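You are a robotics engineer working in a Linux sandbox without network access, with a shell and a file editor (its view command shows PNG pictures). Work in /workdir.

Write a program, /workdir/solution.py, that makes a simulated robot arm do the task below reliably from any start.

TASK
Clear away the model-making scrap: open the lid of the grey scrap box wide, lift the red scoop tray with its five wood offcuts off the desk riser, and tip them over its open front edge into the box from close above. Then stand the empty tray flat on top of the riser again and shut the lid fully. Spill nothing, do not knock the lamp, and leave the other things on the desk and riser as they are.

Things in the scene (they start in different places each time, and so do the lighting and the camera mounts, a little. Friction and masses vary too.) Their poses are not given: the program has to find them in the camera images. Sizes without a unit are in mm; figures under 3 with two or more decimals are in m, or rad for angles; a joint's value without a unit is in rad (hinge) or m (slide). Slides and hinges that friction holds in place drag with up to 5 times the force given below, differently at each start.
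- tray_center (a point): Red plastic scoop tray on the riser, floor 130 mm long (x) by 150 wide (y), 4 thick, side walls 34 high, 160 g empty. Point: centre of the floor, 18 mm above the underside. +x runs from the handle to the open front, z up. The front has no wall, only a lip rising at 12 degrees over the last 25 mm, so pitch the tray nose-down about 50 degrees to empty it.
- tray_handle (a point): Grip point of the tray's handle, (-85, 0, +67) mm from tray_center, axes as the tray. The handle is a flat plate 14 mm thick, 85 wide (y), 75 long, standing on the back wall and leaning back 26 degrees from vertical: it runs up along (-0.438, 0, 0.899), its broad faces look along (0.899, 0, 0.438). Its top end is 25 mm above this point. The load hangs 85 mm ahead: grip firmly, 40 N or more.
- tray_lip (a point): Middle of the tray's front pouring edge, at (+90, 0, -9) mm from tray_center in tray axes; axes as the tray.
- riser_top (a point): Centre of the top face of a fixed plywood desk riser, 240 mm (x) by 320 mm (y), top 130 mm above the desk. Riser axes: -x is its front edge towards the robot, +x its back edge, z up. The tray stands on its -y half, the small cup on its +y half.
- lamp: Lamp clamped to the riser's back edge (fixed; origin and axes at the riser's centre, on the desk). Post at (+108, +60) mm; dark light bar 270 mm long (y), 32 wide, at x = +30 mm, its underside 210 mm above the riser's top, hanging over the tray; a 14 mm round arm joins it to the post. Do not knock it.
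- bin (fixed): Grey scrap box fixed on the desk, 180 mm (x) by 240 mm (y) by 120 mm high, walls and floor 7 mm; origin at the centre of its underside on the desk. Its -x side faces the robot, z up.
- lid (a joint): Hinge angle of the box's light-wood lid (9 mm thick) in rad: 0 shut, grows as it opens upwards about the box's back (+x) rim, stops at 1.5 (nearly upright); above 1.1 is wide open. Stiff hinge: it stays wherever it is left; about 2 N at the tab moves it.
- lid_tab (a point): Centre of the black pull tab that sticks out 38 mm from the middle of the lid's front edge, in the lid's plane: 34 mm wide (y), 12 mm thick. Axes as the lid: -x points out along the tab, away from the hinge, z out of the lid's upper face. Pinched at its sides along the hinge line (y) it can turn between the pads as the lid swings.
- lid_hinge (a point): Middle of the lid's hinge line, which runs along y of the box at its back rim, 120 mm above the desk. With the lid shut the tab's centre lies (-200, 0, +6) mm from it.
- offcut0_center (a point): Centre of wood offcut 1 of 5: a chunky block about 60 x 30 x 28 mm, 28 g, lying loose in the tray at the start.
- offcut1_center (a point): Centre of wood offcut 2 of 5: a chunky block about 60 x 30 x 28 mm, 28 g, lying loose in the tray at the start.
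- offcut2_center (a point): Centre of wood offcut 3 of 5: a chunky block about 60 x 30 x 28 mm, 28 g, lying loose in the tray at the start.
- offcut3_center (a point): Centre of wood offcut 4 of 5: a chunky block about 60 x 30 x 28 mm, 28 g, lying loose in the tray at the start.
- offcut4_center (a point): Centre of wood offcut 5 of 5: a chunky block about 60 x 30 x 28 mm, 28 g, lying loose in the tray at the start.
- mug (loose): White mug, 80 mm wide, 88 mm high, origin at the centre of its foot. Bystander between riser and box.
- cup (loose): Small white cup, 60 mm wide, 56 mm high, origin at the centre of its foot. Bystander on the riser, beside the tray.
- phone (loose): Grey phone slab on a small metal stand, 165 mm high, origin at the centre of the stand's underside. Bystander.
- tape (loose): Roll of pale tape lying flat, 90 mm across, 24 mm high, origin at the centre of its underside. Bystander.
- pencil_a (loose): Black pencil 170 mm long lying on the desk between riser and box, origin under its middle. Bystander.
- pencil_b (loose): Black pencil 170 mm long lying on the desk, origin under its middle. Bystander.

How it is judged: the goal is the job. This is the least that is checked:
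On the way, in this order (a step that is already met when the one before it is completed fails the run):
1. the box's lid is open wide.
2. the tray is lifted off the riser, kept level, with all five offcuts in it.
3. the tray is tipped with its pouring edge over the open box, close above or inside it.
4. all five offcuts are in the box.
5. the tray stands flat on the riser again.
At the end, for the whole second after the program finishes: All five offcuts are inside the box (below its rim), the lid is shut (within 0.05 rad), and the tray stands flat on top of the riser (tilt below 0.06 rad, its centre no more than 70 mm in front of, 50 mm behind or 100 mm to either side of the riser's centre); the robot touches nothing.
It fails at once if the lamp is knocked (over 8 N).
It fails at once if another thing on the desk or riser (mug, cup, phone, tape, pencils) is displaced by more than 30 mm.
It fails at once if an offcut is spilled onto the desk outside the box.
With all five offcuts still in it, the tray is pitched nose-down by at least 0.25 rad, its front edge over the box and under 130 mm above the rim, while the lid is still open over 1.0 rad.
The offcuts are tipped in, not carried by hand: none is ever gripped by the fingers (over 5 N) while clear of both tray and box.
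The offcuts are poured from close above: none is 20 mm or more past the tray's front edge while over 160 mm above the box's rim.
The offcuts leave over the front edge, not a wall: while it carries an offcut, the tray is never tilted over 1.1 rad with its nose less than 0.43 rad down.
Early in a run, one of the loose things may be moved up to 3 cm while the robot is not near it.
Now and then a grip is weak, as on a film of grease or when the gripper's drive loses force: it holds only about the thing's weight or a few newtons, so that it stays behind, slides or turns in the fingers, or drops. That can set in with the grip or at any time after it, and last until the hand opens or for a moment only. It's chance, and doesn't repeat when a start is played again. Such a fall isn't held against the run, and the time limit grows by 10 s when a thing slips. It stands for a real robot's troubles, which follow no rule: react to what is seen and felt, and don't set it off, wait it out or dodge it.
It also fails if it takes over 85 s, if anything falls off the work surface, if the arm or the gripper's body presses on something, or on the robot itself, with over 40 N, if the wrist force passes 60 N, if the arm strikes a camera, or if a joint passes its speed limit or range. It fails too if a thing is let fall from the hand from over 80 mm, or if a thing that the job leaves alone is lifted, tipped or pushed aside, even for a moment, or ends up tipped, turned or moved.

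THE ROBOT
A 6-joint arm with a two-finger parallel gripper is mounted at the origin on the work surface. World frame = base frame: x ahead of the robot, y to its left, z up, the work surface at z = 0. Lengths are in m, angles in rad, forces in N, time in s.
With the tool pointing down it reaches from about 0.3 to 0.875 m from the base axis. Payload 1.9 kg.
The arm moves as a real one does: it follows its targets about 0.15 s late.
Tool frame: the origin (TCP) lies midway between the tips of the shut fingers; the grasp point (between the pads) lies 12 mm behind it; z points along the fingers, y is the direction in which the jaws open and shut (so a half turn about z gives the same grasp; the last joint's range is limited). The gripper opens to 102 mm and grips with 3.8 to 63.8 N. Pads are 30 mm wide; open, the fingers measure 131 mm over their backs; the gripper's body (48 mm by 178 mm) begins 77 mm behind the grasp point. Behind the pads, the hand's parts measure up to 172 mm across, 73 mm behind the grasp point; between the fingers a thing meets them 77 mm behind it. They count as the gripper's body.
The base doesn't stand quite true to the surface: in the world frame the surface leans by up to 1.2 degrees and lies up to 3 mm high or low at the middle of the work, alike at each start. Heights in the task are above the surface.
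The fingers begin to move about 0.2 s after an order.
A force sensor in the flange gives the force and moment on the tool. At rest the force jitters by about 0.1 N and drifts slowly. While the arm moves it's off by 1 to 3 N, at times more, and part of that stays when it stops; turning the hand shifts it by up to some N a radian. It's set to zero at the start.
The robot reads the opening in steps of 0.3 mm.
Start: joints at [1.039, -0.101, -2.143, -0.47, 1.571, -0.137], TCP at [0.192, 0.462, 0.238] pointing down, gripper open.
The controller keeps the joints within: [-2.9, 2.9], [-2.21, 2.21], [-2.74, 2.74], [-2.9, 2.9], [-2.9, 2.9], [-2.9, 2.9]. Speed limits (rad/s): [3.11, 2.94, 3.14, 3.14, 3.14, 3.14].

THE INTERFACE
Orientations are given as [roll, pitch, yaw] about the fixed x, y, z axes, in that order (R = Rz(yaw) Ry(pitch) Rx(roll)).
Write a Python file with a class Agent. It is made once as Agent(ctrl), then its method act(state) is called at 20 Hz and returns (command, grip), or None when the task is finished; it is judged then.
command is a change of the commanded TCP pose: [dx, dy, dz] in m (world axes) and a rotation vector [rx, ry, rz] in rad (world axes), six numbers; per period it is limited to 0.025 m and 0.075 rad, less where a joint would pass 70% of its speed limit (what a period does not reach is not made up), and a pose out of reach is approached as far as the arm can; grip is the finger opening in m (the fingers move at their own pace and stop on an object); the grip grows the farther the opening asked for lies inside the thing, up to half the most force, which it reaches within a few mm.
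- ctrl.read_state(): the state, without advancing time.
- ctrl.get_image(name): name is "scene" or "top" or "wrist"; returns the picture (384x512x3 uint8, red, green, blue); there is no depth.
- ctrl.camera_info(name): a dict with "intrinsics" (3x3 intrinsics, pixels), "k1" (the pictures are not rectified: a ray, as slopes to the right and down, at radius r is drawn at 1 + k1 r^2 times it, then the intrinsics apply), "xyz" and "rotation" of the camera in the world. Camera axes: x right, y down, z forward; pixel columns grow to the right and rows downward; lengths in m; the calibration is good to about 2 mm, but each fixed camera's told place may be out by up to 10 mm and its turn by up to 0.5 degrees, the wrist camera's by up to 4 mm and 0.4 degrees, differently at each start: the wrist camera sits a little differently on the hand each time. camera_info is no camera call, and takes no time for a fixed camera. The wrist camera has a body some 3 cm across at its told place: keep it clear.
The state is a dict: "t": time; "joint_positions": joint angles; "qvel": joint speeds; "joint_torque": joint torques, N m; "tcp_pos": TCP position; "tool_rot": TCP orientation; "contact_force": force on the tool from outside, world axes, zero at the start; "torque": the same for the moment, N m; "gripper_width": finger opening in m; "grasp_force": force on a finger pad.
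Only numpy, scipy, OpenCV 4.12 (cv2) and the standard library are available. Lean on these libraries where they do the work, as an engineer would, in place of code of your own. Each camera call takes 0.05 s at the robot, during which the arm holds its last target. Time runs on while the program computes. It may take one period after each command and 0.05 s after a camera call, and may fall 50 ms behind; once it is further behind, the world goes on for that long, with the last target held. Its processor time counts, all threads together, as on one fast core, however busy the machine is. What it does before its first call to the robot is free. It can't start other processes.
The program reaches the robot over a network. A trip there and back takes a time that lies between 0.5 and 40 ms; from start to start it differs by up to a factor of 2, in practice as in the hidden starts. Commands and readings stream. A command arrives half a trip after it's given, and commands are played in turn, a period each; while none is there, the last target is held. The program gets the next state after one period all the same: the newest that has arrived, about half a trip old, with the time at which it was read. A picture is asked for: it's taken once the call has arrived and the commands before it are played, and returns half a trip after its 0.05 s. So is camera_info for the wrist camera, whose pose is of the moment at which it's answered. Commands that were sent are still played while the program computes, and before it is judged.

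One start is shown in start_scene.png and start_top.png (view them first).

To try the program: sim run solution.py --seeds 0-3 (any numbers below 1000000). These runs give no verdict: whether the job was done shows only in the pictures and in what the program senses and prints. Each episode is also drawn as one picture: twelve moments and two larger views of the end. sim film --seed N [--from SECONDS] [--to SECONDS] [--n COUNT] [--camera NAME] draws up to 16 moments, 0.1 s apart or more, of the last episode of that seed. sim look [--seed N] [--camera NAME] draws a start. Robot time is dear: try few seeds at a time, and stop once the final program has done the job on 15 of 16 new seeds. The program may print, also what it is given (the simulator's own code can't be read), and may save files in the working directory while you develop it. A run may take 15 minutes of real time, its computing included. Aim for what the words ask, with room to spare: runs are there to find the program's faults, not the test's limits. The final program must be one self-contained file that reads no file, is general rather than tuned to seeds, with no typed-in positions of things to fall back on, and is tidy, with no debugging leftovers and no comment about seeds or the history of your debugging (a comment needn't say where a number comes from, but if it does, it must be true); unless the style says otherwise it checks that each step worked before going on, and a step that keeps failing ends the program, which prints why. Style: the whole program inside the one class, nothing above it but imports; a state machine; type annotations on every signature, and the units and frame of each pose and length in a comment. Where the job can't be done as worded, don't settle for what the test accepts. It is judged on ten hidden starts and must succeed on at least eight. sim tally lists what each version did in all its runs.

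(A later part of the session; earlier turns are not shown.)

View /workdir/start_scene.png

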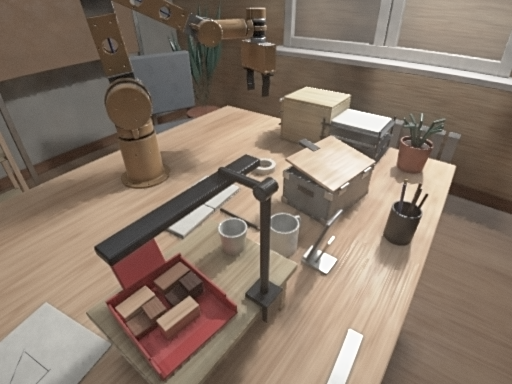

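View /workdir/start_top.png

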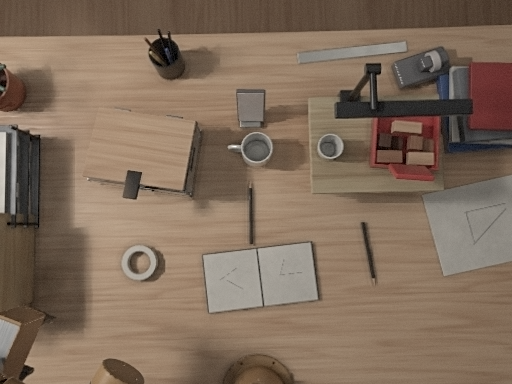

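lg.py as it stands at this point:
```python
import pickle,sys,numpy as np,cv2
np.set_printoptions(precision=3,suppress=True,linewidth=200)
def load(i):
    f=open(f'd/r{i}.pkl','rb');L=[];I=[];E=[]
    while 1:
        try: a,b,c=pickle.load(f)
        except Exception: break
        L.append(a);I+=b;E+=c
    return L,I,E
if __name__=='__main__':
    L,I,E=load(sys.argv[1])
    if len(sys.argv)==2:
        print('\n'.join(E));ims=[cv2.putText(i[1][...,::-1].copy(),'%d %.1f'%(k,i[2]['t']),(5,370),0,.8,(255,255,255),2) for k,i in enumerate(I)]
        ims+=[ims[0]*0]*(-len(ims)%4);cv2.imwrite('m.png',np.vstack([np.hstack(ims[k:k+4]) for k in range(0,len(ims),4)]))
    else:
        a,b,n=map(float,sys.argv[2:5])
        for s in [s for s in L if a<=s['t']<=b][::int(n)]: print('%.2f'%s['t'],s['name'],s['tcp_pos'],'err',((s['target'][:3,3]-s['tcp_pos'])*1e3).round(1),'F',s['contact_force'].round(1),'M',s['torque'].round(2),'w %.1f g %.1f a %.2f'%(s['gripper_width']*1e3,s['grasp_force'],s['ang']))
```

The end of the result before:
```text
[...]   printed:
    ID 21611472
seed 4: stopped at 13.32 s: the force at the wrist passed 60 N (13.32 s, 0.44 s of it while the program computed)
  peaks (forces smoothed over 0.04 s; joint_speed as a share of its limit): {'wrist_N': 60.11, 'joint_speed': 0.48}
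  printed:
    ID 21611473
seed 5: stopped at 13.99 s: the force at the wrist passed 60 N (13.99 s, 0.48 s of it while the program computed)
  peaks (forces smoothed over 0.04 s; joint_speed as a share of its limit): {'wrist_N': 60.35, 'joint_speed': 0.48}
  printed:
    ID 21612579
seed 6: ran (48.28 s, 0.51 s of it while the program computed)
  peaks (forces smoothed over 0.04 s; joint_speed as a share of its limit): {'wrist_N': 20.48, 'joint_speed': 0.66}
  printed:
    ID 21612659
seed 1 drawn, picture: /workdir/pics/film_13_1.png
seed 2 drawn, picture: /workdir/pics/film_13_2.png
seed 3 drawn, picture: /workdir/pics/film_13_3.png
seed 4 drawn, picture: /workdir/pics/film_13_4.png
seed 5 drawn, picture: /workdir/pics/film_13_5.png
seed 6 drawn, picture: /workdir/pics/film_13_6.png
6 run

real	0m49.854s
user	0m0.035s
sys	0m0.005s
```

```bash
cd /workdir; python3 lg.py 21611471 | grep lid; python3 lg.py 21611471 12.2 16 2; echo; python3 lg.py 21611473 12 14 1; echo;  python3 lg.py 21612579 12.8 14 1; python3 lg.py 21611470 | grep lid; python3 lg.py 21611470 40 46 3
```

```bash
cd /workdir; sim film --seed 1 --from 12.4 --to 15.8 --n 12 --camera wrist; cp $(ls -t pics/*|head -1) m2.png
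```

View /workdir/m2.png

```text
10.43   lid im 4 [ 0.6936  0.3058  0.12   -0.0004  0.     -0.0325] ang -0.021 q 1.00
10.43   lid im 4 [ 0.6954  0.3053  0.1175 -0.0096  0.0002 -0.0343] ang -0.003 q 0.64
10.43 > state_open_lid
12.22 open_lid [0.494 0.312 0.113] err [ 0.3 -0.2 -0.4] F [-5.3  0.2 -1.2] M [ 0.02  0.46 -0.03] w 69.9 g 0.0 a -0.00
12.32 open_lid [0.494 0.312 0.113] err [ 0.1 -0.3 -0.6] F [-5.8  0.1 -1.2] M [ 0.02  0.45 -0.04] w 69.9 g 0.0 a -0.00
12.42 open_lid [0.494 0.312 0.113] err [ 0.1 -0.3 -0.4] F [-5.8 -0.4 -0.8] M [ 0.02  0.45 -0.03] w 66.6 g 0.0 a -0.00
12.52 open_lid [0.494 0.312 0.113] err [ 0.2 -0.2  0. ] F [-6.1  0.4 -0.5] M [ 0.02  0.45 -0.03] w 42.3 g 0.0 a -0.00
12.62 open_lid [0.494 0.313 0.113] err [ 0.2 -0.4  0.1] F [-8.3  1.7  0.9] M [ 0.14  0.7  -0.48] w 34.0 g 31.9 a -0.00
12.72 open_lid [0.494 0.313 0.113] err [ 0.2 -0.4  0.8] F [-8.8  1.8  1. ] M [ 0.14  0.71 -0.47] w 34.0 g 31.9 a -0.00
12.82 open_lid [0.494 0.313 0.113] err [ 0.3 -0.4  4.3] F [-8.4  1.8  0.9] M [ 0.14  0.7  -0.47] w 34.0 g 31.9 a -0.00
12.92 open_lid [0.494 0.313 0.113] err [ 0.9 -0.2 12.1] F [-5.2  3.9 -3.6] M [ 0.61  0.59 -0.22] w 34.0 g 31.9 a -0.00
13.02 open_lid [0.494 0.313 0.115] err [ 2.2 -0.  20.1] F [-0.3  3.2 -7.4] M [ 1.29  0.63 -0.14] w 34.0 g 31.9 a 0.01
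13.12 open_lid [0.494 0.313 0.122] err [ 3.8  0.1 24.3] F [-3.7  4.7 -7.2] M [ 0.96  1.2  -0.06] w 34.0 g 31.9 a 0.04
13.22 open_lid [0.495 0.313 0.133] err [ 5.2  0.1 25.4] F [-6.2  1.2 -5.9] M [ 0.59  1.77 -0.3 ] w 34.0 g 31.9 a 0.09
13.32 open_lid [0.497 0.313 0.144] err [ 6.7  0.1 25.2] F [-1.5  4.8 -7.8] M [ 0.87  0.98 -0.05] w 34.0 g 31.9 a 0.15
13.42 open_lid [0.499 0.313 0.155] err [ 8.1  0.1 24.9] F [-5.2  2.5 -7.7] M [ 0.73  1.36 -0.14] w 34.0 g 31.9 a 0.20
13.52 open_lid [0.502 0.313 0.166] err [ 9.4  0.1 24.7] F [-6.8  2.2 -7.1] M [ 0.57  1.65 -0.23] w 34.0 g 31.9 a 0.26
13.62 open_lid [0.506 0.313 0.176] err [10.7  0.  24.4] F [-8.4  1.3 -7. ] M [ 0.48  1.75 -0.26] w 34.0 g 31.9 a 0.31
13.72 open_lid [0.51  0.313 0.187] err [12.  -0.  23.8] F [-8.8  1.4 -7.2] M [ 0.42  1.76 -0.25] w 34.0 g 31.9 a 0.36
13.82 open_lid [0.515 0.313 0.197] err [13.1 -0.1 23.2] F [-6.6  0.5 -7.4] M [ 0.38  1.73 -0.23] w 34.0 g 31.9 a 0.42
13.92 open_lid [0.52  0.313 0.207] err [14.3 -0.1 22.6] F [-8.   1.8 -6.3] M [ 0.37  1.69 -0.2 ] w 34.0 g 31.9 a 0.47
14.02 open_lid [0.526 0.312 0.217] err [15.4 -0.1 21.9] F [-7.   1.  -7.2] M [ 0.36  1.65 -0.17] w 34.0 g 31.9 a 0.53
14.12 open_lid [0.532 0.312 0.226] err [16.4 -0.2 21.2] F [-6.6  1.6 -7. ] M [ 0.35  1.62 -0.13] w 34.0 g 31.9 a 0.58
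14.22 open_lid [0.539 0.312 0.235] err [17.5 -0.2 20.4] F [-6.9  1.4 -6.6] M [ 0.33  1.62 -0.1 ] w 34.0 g 31.9 a 0.64
14.32 open_lid [0.547 0.312 0.244] err [18.5 -0.2 19.6] F [-7.6  2.  -7. ] M [ 0.32  1.63 -0.09] w 34.0 g 31.9 a 0.69
14.42 open_lid [0.555 0.312 0.253] err [19.2 -0.2 18.4] F [-6.3  1.8 -9.3] M [ 0.3   1.57 -0.05] w 34.0 g 31.9 a 0.75
14.52 open_lid [0.564 0.312 0.261] err [19.7 -0.1 16.9] F [-5.9  2.6 -9.6] M [ 0.27  1.57 -0.03] w 34.0 g 31.9 a 0.81
14.62 open_lid [0.573 0.311 0.268] err [20.7 -0.  15.3] F [ -2.2   3.  -14.2] M [0.41 1.53 0.07] w 34.0 g 31.9 a 0.87
14.72 open_lid [0.582 0.311 0.275] err [21.6  0.  13.5] F [ -3.7   1.1 -12.7] M [ 0.24  1.69 -0.02] w 34.0 g 31.9 a 0.92
14.82 open_lid [0.592 0.311 0.282] err [21.9 -0.  11.9] F [ -6.   -0.6 -10.6] M [-0.05  1.82 -0.18] w 34.0 g 31.9 a 0.98
14.92 open_lid [0.602 0.311 0.287] err [22.1 -0.1 10.5] F [-7.7 -0.4 -8.6] M [-0.19  1.88 -0.26] w 34.0 g 31.9 a 1.04
15.02 open_lid [0.613 0.31  0.292] err [22.4 -0.2  9.3] F [-8.  -2.6 -8.2] M [-0.2   1.93 -0.28] w 34.0 g 31.9 a 1.09
15.12 open_lid [0.623 0.31  0.297] err [22.9 -0.3  8.2] F [-9.  -1.4 -8.5] M [-0.18  1.99 -0.27] w 34.0 g 31.9 a 1.15
15.22 open_lid [0.634 0.31  0.301] err [23.4 -0.3  7. ] F [ -9.1  -0.7 -10.1] M [-0.13  2.07 -0.23] w 34.0 g 31.9 a 1.20
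15.32 open_lid [0.645 0.309 0.304] err [23.8 -0.3  5.7] F [ -8.4  -0.  -10.2] M [-0.11  2.14 -0.22] w 34.0 g 31.9 a 1.26
15.42 open_lid [0.656 0.309 0.307] err [23.8 -0.4  4.5] F [-8.3 -1.3 -7.7] M [-0.11  2.19 -0.22] w 34.0 g 31.9 a 1.32
15.52 open_lid [0.667 0.308 0.309] err [21.7 -0.4  3.1] F [-9.7  0.  -8.4] M [-0.09  2.25 -0.22] w 34.0 g 31.9 a 1.37
15.62 open_lid [0.678 0.308 0.31 ] err [15.9 -0.2  1.8] F [-10.4  -0.5  -8.3] M [-0.02  2.25 -0.18] w 34.0 g 31.9 a 1.42
15.72 open_lid [0.686 0.308 0.31 ] err [ 8.3 -0.2  1.2] F [-66.9 -11.9   7.4] M [-2.31 10.1  -1.91] w 34.0 g 31.9 a 1.47

12.01 open_lid [ 0.57  -0.28   0.267] err [20.3 -2.6 16.4] F [  4.    0.3 -11.4] M [-0.15  1.3  -0.45] w 34.0 g 31.9 a 0.83
12.06 open_lid [ 0.574 -0.28   0.271] err [20.9 -2.7 15.7] F [  2.7   1.1 -12.4] M [-0.18  1.36 -0.46] w 34.0 g 31.9 a 0.85
12.11 open_lid [ 0.578 -0.281  0.275] err [21.5 -2.8 15. ] F [  2.6   1.5 -11.6] M [-0.1   1.43 -0.41] w 34.0 g 31.9 a 0.88
12.16 open_lid [ 0.583 -0.281  0.278] err [21.8 -2.9 14.2] F [ 0.9  3.3 -9.1] M [ 0.03  1.49 -0.33] w 34.0 g 31.9 a 0.91
12.21 open_lid [ 0.588 -0.282  0.281] err [21.9 -2.9 13.4] F [-0.6  3.6 -8.5] M [ 0.13  1.53 -0.26] w 34.0 g 31.9 a 0.94
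12.26 open_lid [ 0.593 -0.283  0.285] err [22.  -2.9 12.7] F [-0.1  5.5 -7.6] M [ 0.21  1.55 -0.19] w 34.0 g 31.9 a 0.97
12.31 open_lid [ 0.598 -0.283  0.288] err [22.2 -2.9 12. ] F [-1.7  4.  -6.9] M [ 0.26  1.55 -0.16] w 34.0 g 31.9 a 1.00
12.36 open_lid [ 0.603 -0.284  0.291] err [22.3 -2.9 11.4] F [-0.8  4.4 -5.8] M [ 0.28  1.58 -0.13] w 34.0 g 31.9 a 1.02
12.41 open_lid [ 0.608 -0.284  0.293] err [22.5 -2.9 10.8] F [-1.5  4.3 -6.9] M [ 0.28  1.6  -0.13] w 34.0 g 31.9 a 1.05
12.46 open_lid [ 0.613 -0.285  0.296] err [22.8 -3.  10.3] F [-1.2  4.2 -6.9] M [ 0.25  1.61 -0.13] w 34.0 g 31.9 a 1.08
12.51 open_lid [ 0.618 -0.286  0.298] err [23.  -3.   9.7] F [-1.1  3.8 -6.4] M [ 0.26  1.62 -0.12] w 34.0 g 31.9 a 1.11
12.56 open_lid [ 0.624 -0.286  0.301] err [23.3 -3.   9.1] F [-2.1  4.1 -7.1] M [ 0.24  1.68 -0.12] w 34.0 g 31.9 a 1.13
12.61 open_lid [ 0.629 -0.287  0.303] err [23.5 -3.   8.5] F [-1.4  5.4 -6.8] M [ 0.26  1.68 -0.11] w 34.0 g 31.9 a 1.16
12.66 open_lid [ 0.634 -0.288  0.305] err [23.7 -3.1  7.9] F [-1.6  4.8 -6.4] M [ 0.24  1.71 -0.11] w 34.0 g 31.9 a 1.19
12.71 open_lid [ 0.64  -0.288  0.306] err [23.9 -3.1  7.3] F [-2.1  4.4 -6.9] M [ 0.22  1.73 -0.1 ] w 34.0 g 31.9 a 1.22
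12.76 open_lid [ 0.645 -0.289  0.308] err [24.1 -3.1  6.7] F [-2.6  4.8 -6.4] M [ 0.23  1.75 -0.1 ] w 34.0 g 31.9 a 1.25
12.81 open_lid [ 0.65  -0.29   0.309] err [24.3 -3.1  6.1] F [-1.6  4.1 -6.6] M [ 0.24  1.78 -0.1 ] w 34.0 g 31.9 a 1.27
12.86 open_lid [ 0.656 -0.29   0.311] err [24.3 -3.1  5.5] F [-2.7  5.1 -6.9] M [ 0.24  1.82 -0.1 ] w 34.0 g 31.9 a 1.30
12.91 open_lid [ 0.661 -0.291  0.312] err [23.9 -3.   4.8] F [-2.8  3.8 -6.4] M [ 0.23  1.84 -0.1 ] w 34.0 g 31.9 a 1.33
12.96 open_lid [ 0.667 -0.292  0.313] err [22.7 -2.9  4.1] F [-3.2  4.2 -6.6] M [ 0.23  1.87 -0.08] w 34.0 g 31.9 a 1.36
13.01 open_lid [ 0.672 -0.292  0.314] err [20.6 -2.6  3.4] F [-2.2  4.6 -5.6] M [ 0.23  1.87 -0.09] w 34.0 g 31.9 a 1.38
13.06 open_lid [ 0.678 -0.293  0.315] err [17.5 -2.2  2.8] F [-3.8  4.2 -6.1] M [ 0.21  1.88 -0.11] w 34.0 g 31.9 a 1.41
13.11 open_lid [ 0.683 -0.294  0.315] err [13.8 -1.7  2.3] F [-2.6  4.5 -6.4] M [ 0.17  1.83 -0.12] w 34.0 g 31.9 a 1.43
13.16 open_lid [ 0.687 -0.294  0.315] err [10.  -1.3  1.9] F [-2.3  3.4 -6.3] M [ 0.11  1.84 -0.16] w 34.0 g 31.9 a 1.46
13.21 open_lid [ 0.69  -0.295  0.316] err [ 6.8 -0.7  1.8] F [-57.   23.8   8.6] M [3.38 9.22 1.37] w 34.0 g 31.9 a 1.47
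13.26 open_lid [ 0.692 -0.295  0.316] err [ 4.9 -0.5  1.7] F [-57.3  24.1  10.4] M [3.32 9.14 1.38] w 34.0 g 31.9 a 1.47
13.31 open_lid [ 0.693 -0.295  0.316] err [ 3.9 -0.3  1.6] F [-57.4  24.6   9.9] M [3.43 9.27 1.44] w 34.0 g 31.9 a 1.47

12.80 open_lid [ 0.601 -0.297  0.285] err [21.6  2.  12. ] F [-3.1  5.9 -5. ] M [0.78 2.   0.54] w 34.0 g 31.9 a 0.96
12.85 open_lid [ 0.606 -0.296  0.288] err [21.7  2.1 11.2] F [-3.7  6.5 -4.8] M [0.79 1.99 0.55] w 34.0 g 31.9 a 0.99
12.90 open_lid [ 0.611 -0.296  0.291] err [21.9  2.3 10.5] F [-4.9  6.2 -5.7] M [0.74 1.99 0.53] w 34.0 g 31.9 a 1.02
12.95 open_lid [ 0.616 -0.295  0.294] err [22.1  2.4  9.8] F [-4.6  5.  -5. ] M [0.65 1.99 0.5 ] w 34.0 g 31.9 a 1.04
13.00 open_lid [ 0.621 -0.294  0.297] err [22.4  2.5  9.1] F [-5.6  4.6 -5. ] M [0.54 2.01 0.46] w 34.0 g 31.9 a 1.07
13.05 open_lid [ 0.626 -0.294  0.299] err [22.7  2.6  8.5] F [-4.9  5.2 -4.9] M [0.48 2.01 0.42] w 34.0 g 31.9 a 1.10
13.10 open_lid [ 0.631 -0.293  0.302] err [22.9  2.7  7.8] F [-5.2  5.4 -5.4] M [0.37 2.02 0.37] w 34.0 g 31.9 a 1.13
13.15 open_lid [ 0.636 -0.292  0.304] err [23.2  2.8  7.1] F [-5.4  4.6 -5.3] M [0.29 2.02 0.34] w 34.0 g 31.9 a 1.15
13.20 open_lid [ 0.642 -0.292  0.306] err [23.5  2.9  6.4] F [-4.4  4.7 -6.4] M [0.26 1.98 0.29] w 34.0 g 31.9 a 1.18
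13.25 open_lid [ 0.647 -0.291  0.308] err [23.7  3.   5.7] F [-4.9  3.9 -4.9] M [0.16 2.   0.27] w 34.0 g 31.9 a 1.21
13.30 open_lid [ 0.652 -0.29   0.31 ] err [23.9  3.1  5. ] F [-5.1  3.7 -4.7] M [0.12 1.99 0.24] w 34.0 g 31.9 a 1.24
13.35 open_lid [ 0.658 -0.29   0.311] err [24.1  3.1  4.3] F [-5.3  3.4 -4.4] M [0.04 2.02 0.22] w 34.0 g 31.9 a 1.26
13.40 open_lid [ 0.663 -0.289  0.313] err [24.2  3.2  3.6] F [-5.6  3.1 -3.8] M [0.01 2.06 0.21] w 34.0 g 31.9 a 1.29
13.45 open_lid [ 0.669 -0.288  0.314] err [23.9  3.2  2.9] F [-4.4  2.8 -3.8] M [-0.06  2.05  0.18] w 34.0 g 31.9 a 1.32
13.50 open_lid [ 0.674 -0.288  0.315] err [23.   3.1  2.1] F [-5.2  2.1 -3.8] M [-0.08  2.06  0.17] w 34.0 g 31.9 a 1.35
13.55 open_lid [ 0.68  -0.287  0.316] err [21.1  2.8  1.4] F [-5.8  1.8 -2.7] M [-0.12  2.05  0.15] w 34.0 g 32.0 a 1.37
13.60 open_lid [ 0.685 -0.286  0.317] err [18.3  2.5  0.7] F [-5.4  2.8 -3.1] M [-0.15  2.02  0.12] w 34.0 g 32.0 a 1.40
13.65 open_lid [ 0.69  -0.286  0.318] err [14.7  2.1  0.1] F [-5.4  1.3 -3.1] M [-0.23  2.01  0.09] w 34.0 g 32.0 a 1.43
13.70 open_lid [ 0.695 -0.285  0.318] err [10.8  1.6 -0.4] F [-5.2  1.4 -3.5] M [-0.28  1.98  0.06] w 34.0 g 32.0 a 1.45
13.75 open_lid [ 0.699 -0.285  0.319] err [ 7.2  1.2 -0.7] F [-4.1  0.  -1.9] M [-0.37  1.89  0.01] w 34.0 g 32.0 a 1.47
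13.80 open_lid [ 0.702 -0.284  0.319] err [ 4.3  0.8 -0.9] F [-4.8  0.9 -2. ] M [-0.38  1.84 -0.02] w 34.0 g 32.0 a 1.48
13.85 open_lid [ 0.703 -0.284  0.319] err [ 2.6  0.9 -0.9] F [-52.3  12.7  14. ] M [2.15 8.01 2.3 ] w 34.0 g 31.9 a 1.50
13.90 open_lid [ 0.704 -0.284  0.319] err [ 2.   0.8 -0.9] F [-55.8  14.8  12.3] M [2.42 8.78 2.7 ] w 34.0 g 31.8 a 1.50
13.95 open_lid [ 0.704 -0.284  0.319] err [ 1.9  0.8 -0.9] F [-56.9  15.3  11.3] M [2.54 9.05 2.86] w 34.0 g 31.8 a 1.50
8.41   lid im 4 [ 0.6986 -0.2829  0.1209  0.0001 -0.     -0.1826] ang 0.013 q 0.98
8.41   lid im 4 [ 0.6961 -0.283   0.1215 -0.0029  0.0003 -0.1854] ang 0.039 q 0.80
8.41 > state_open_lid
15.55   lid im 5 [ 0.7059 -0.2825  0.1214 -0.003   0.0003 -0.1856] ang 1.432 q 0.79
38.63   lid im 12 [ 0.709  -0.2832  0.1214 -0.003   0.0003 -0.1855] ang 1.418 q 0.79
38.63 > state_shut_lid
46.12   lid im 13 [ 0.6965 -0.2828  0.1219 -0.0029  0.0003 -0.1859] ang 0.074 q 0.88
46.12 > state_shut_lid
51.51   lid im 14 [ 0.6976 -0.2828  0.1216 -0.0029  0.0003 -0.1859] ang -0.020 q 0.97
40.02 shut_lid [ 0.677 -0.279  0.319] err [ 0.1 -0.2 -1.2] F [-2.7 -0.9  0. ] M [ 0.08  0.43 -0.03] w 69.9 g 0.0 a 1.42
40.17 shut_lid [ 0.677 -0.279  0.319] err [ 0.1 -0.2 -1.1] F [-2.3 -1.3 -0.4] M [ 0.09  0.43 -0.02] w 69.9 g 0.0 a 1.42
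40.33 shut_lid [ 0.677 -0.279  0.318] err [ 0.  -0.2 -0.5] F [-1.9 -0.9 -0.1] M [ 0.09  0.44 -0.03] w 42.3 g 0.0 a 1.42
40.48 shut_lid [ 0.678 -0.276  0.318] err [-1.1 -2.8 -0.2] F [-14.5  10.7   4.7] M [2.16 1.99 1.41] w 33.6 g 31.8 a 1.42
40.62 shut_lid [ 0.678 -0.276  0.318] err [-5.  -1.2 -0.2] F [-13.5  10.5   3.8] M [2.12 1.93 1.39] w 33.6 g 31.8 a 1.42
40.77 shut_lid [ 0.676 -0.275  0.318] err [-15.8   0.8  -2.4] F [ 3.1 -0.5 -0.5] M [ 0.45 -0.51  0.59] w 33.6 g 31.8 a 1.41
40.92 shut_lid [ 0.667 -0.274  0.317] err [-22.4   2.3  -5.6] F [5.  2.5 0. ] M [ 0.4  -0.81  0.4 ] w 33.6 g 31.9 a 1.36
41.08 shut_lid [ 0.652 -0.271  0.315] err [-23.5   2.7  -8.8] F [3.6 0.9 1.3] M [ 0.35 -0.85  0.37] w 33.6 g 31.9 a 1.29
41.23 shut_lid [ 0.636 -0.268  0.311] err [-23.3   3.  -11.7] F [2.3 2.2 5.1] M [ 0.33 -0.98  0.36] w 33.6 g 31.9 a 1.21
41.38 shut_lid [ 0.621 -0.266  0.306] err [-22.9   3.2 -14.6] F [-0.1  1.7  6.1] M [ 0.3  -1.1   0.34] w 33.6 g 31.9 a 1.14
41.52 shut_lid [ 0.606 -0.263  0.299] err [-22.3   3.4 -17.2] F [0.5 0.1 9.1] M [ 0.29 -1.14  0.34] w 33.6 g 31.9 a 1.06
41.67 shut_lid [ 0.592 -0.261  0.292] err [-21.7   3.7 -19.4] F [-3.2  1.5 12.7] M [ 0.27 -1.08  0.32] w 33.6 g 31.9 a 0.98
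41.83 shut_lid [ 0.578 -0.258  0.283] err [-21.    4.  -21.2] F [-6.4  2.  13.8] M [ 0.29 -0.9   0.29] w 33.6 g 31.9 a 0.90
41.98 shut_lid [ 0.564 -0.256  0.273] err [-19.9   4.2 -22.4] F [-8.5  2.8 16. ] M [ 0.22 -0.61  0.21] w 33.6 g 31.9 a 0.82
42.12 shut_lid [ 0.551 -0.254  0.261] err [-18.2   4.1 -23.2] F [-7.1  0.2 11.8] M [-0.04 -0.39  0.02] w 33.6 g 31.9 a 0.74
42.27 shut_lid [ 0.539 -0.252  0.248] err [-15.8   3.8 -24.3] F [-6.6 -2.1 11.2] M [-0.19 -0.17 -0.13] w 33.6 g 31.9 a 0.66
42.42 shut_lid [ 0.529 -0.25   0.235] err [-14.7   3.7 -25.5] F [-14.1   2.2  14.7] M [0.23 0.52 0.07] w 33.6 g 31.9 a 0.58
42.58 shut_lid [ 0.519 -0.248  0.221] err [-13.5   3.7 -25.6] F [-15.8   2.3  14.5] M [0.27 0.9  0.06] w 33.6 g 31.9 a 0.50
42.73 shut_lid [ 0.51  -0.247  0.205] err [-10.5   3.  -25.6] F [-5.5 -3.2  4.3] M [-0.49 -0.02 -0.35] w 33.6 g 31.9 a 0.42
42.88 shut_lid [ 0.502 -0.246  0.189] err [ -8.1   2.6 -26.4] F [-12.3  -0.2   9.3] M [ 0.09  1.07 -0.09] w 33.6 g 31.9 a 0.34
43.02 shut_lid [ 0.496 -0.245  0.172] err [ -6.4   2.4 -25. ] F [-19.    1.1  10.2] M [ 0.32  2.08 -0.06] w 33.6 g 31.9 a 0.25
43.17 shut_lid [ 0.491 -0.244  0.156] err [ -4.1   1.9 -19.7] F [-9.7 -2.   6.4] M [-0.22  0.96 -0.3 ] w 33.6 g 31.9 a 0.17
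43.33 shut_lid [ 0.489 -0.244  0.142] err [-1.5  1.3 -8.8] F [-3.6 -4.   3.7] M [-0.66  0.07 -0.47] w 33.6 g 31.9 a 0.11
43.48 shut_lid [ 0.487 -0.243  0.135] err [-0.3  1.  -2.4] F [ 4.  -8.   2.9] M [-1.31 -0.87 -0.8 ] w 33.6 g 31.9 a 0.03
43.62 shut_lid [ 0.487 -0.243  0.135] err [-0.3  1.  -1.9] F [ 1.6 -6.9  2.8] M [-1.04 -0.52 -0.71] w 33.6 g 31.9 a 0.03
43.77 shut_lid [ 0.487 -0.243  0.135] err [-0.3  1.  -2.1] F [ 1.4 -6.6  2. ] M [-0.99 -0.42 -0.7 ] w 33.6 g 31.9 a 0.03
43.92 shut_lid [ 0.487 -0.243  0.135] err [-0.3  1.  -3.5] F [ 0.4 -6.3  2.9] M [-0.94 -0.4  -0.68] w 33.6 g 31.9 a 0.03
44.08 shut_lid [ 0.487 -0.243  0.134] err [-0.2  1.  -5. ] F [-1.7 -6.8  3.7] M [-0.93 -0.07 -0.73] w 33.6 g 31.9 a 0.03
44.23 shut_lid [ 0.487 -0.243  0.132] err [ 0.1  1.  -5. ] F [-5.1 -6.6  3.8] M [-0.9   0.31 -0.7 ] w 33.6 g 31.9 a 0.03
44.38 shut_lid [ 0.487 -0.243  0.129] err [ 0.4  0.9 -4.7] F [-7.4 -5.5  4.3] M [-0.81  0.64 -0.66] w 33.6 g 31.9 a 0.03
44.52 shut_lid [ 0.487 -0.243  0.127] err [ 0.6  0.9 -2.2] F [-8.7 -6.2  4.3] M [-0.81  0.85 -0.66] w 33.6 g 31.9 a 0.03
44.67 shut_lid [ 0.487 -0.243  0.126] err [ 0.5  0.4 -1. ] F [-2.4  0.2 -0.8] M [0.15 0.48 0.01] w 37.0 g 0.0 a 0.03
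44.83 shut_lid [ 0.487 -0.242  0.125] err [ 0.4  0.1 -0.5] F [-2.  -0.9  0.2] M [ 0.08  0.44 -0.02] w 66.6 g 0.0 a 0.03
44.98 shut_lid [ 0.487 -0.243  0.125] err [ 0.3  0.1 -0.4] F [-2.3 -1.  -0.1] M [ 0.09  0.44 -0.03] w 69.9 g 0.0 a 0.03
45.12 shut_lid [ 0.487 -0.242  0.125] err [-1.6  0.2  2.5] F [-2.2 -0.6  0.3] M [ 0.09  0.44 -0.02] w 69.9 g 0.0 a 0.03
45.27 shut_lid [ 0.486 -0.242  0.125] err [-10.1   1.3  17.1] F [-2.5 -1.3 -0.6] M [ 0.09  0.43 -0.03] w 69.9 g 0.0 a 0.03
45.42 shut_lid [ 0.48  -0.239  0.134] err [-18.3   2.   32.6] F [-1.4 -1.  -0.7] M [ 0.1   0.45 -0.02] w 69.9 g 0.0 a 0.03
45.58 shut_lid [ 0.468 -0.238  0.156] err [-17.9   2.3  30.2] F [-1.5 -1.9 -0.5] M [ 0.1   0.44 -0.01] w 69.9 g 0.0 a 0.03
45.73 shut_lid [ 0.456 -0.236  0.181] err [-9.4  1.5 11.5] F [-1.6 -1.5 -0.5] M [ 0.1   0.43 -0.01] w 69.9 g 0.0 a 0.03
45.88 shut_lid [ 0.449 -0.235  0.194] err [-3.   0.5 -1.4] F [-2.6 -0.9  0.6] M [ 0.09  0.43 -0.03] w 69.9 g 0.0 a 0.03
```

```text
picture: /workdir/pics/part_0_1.png
```

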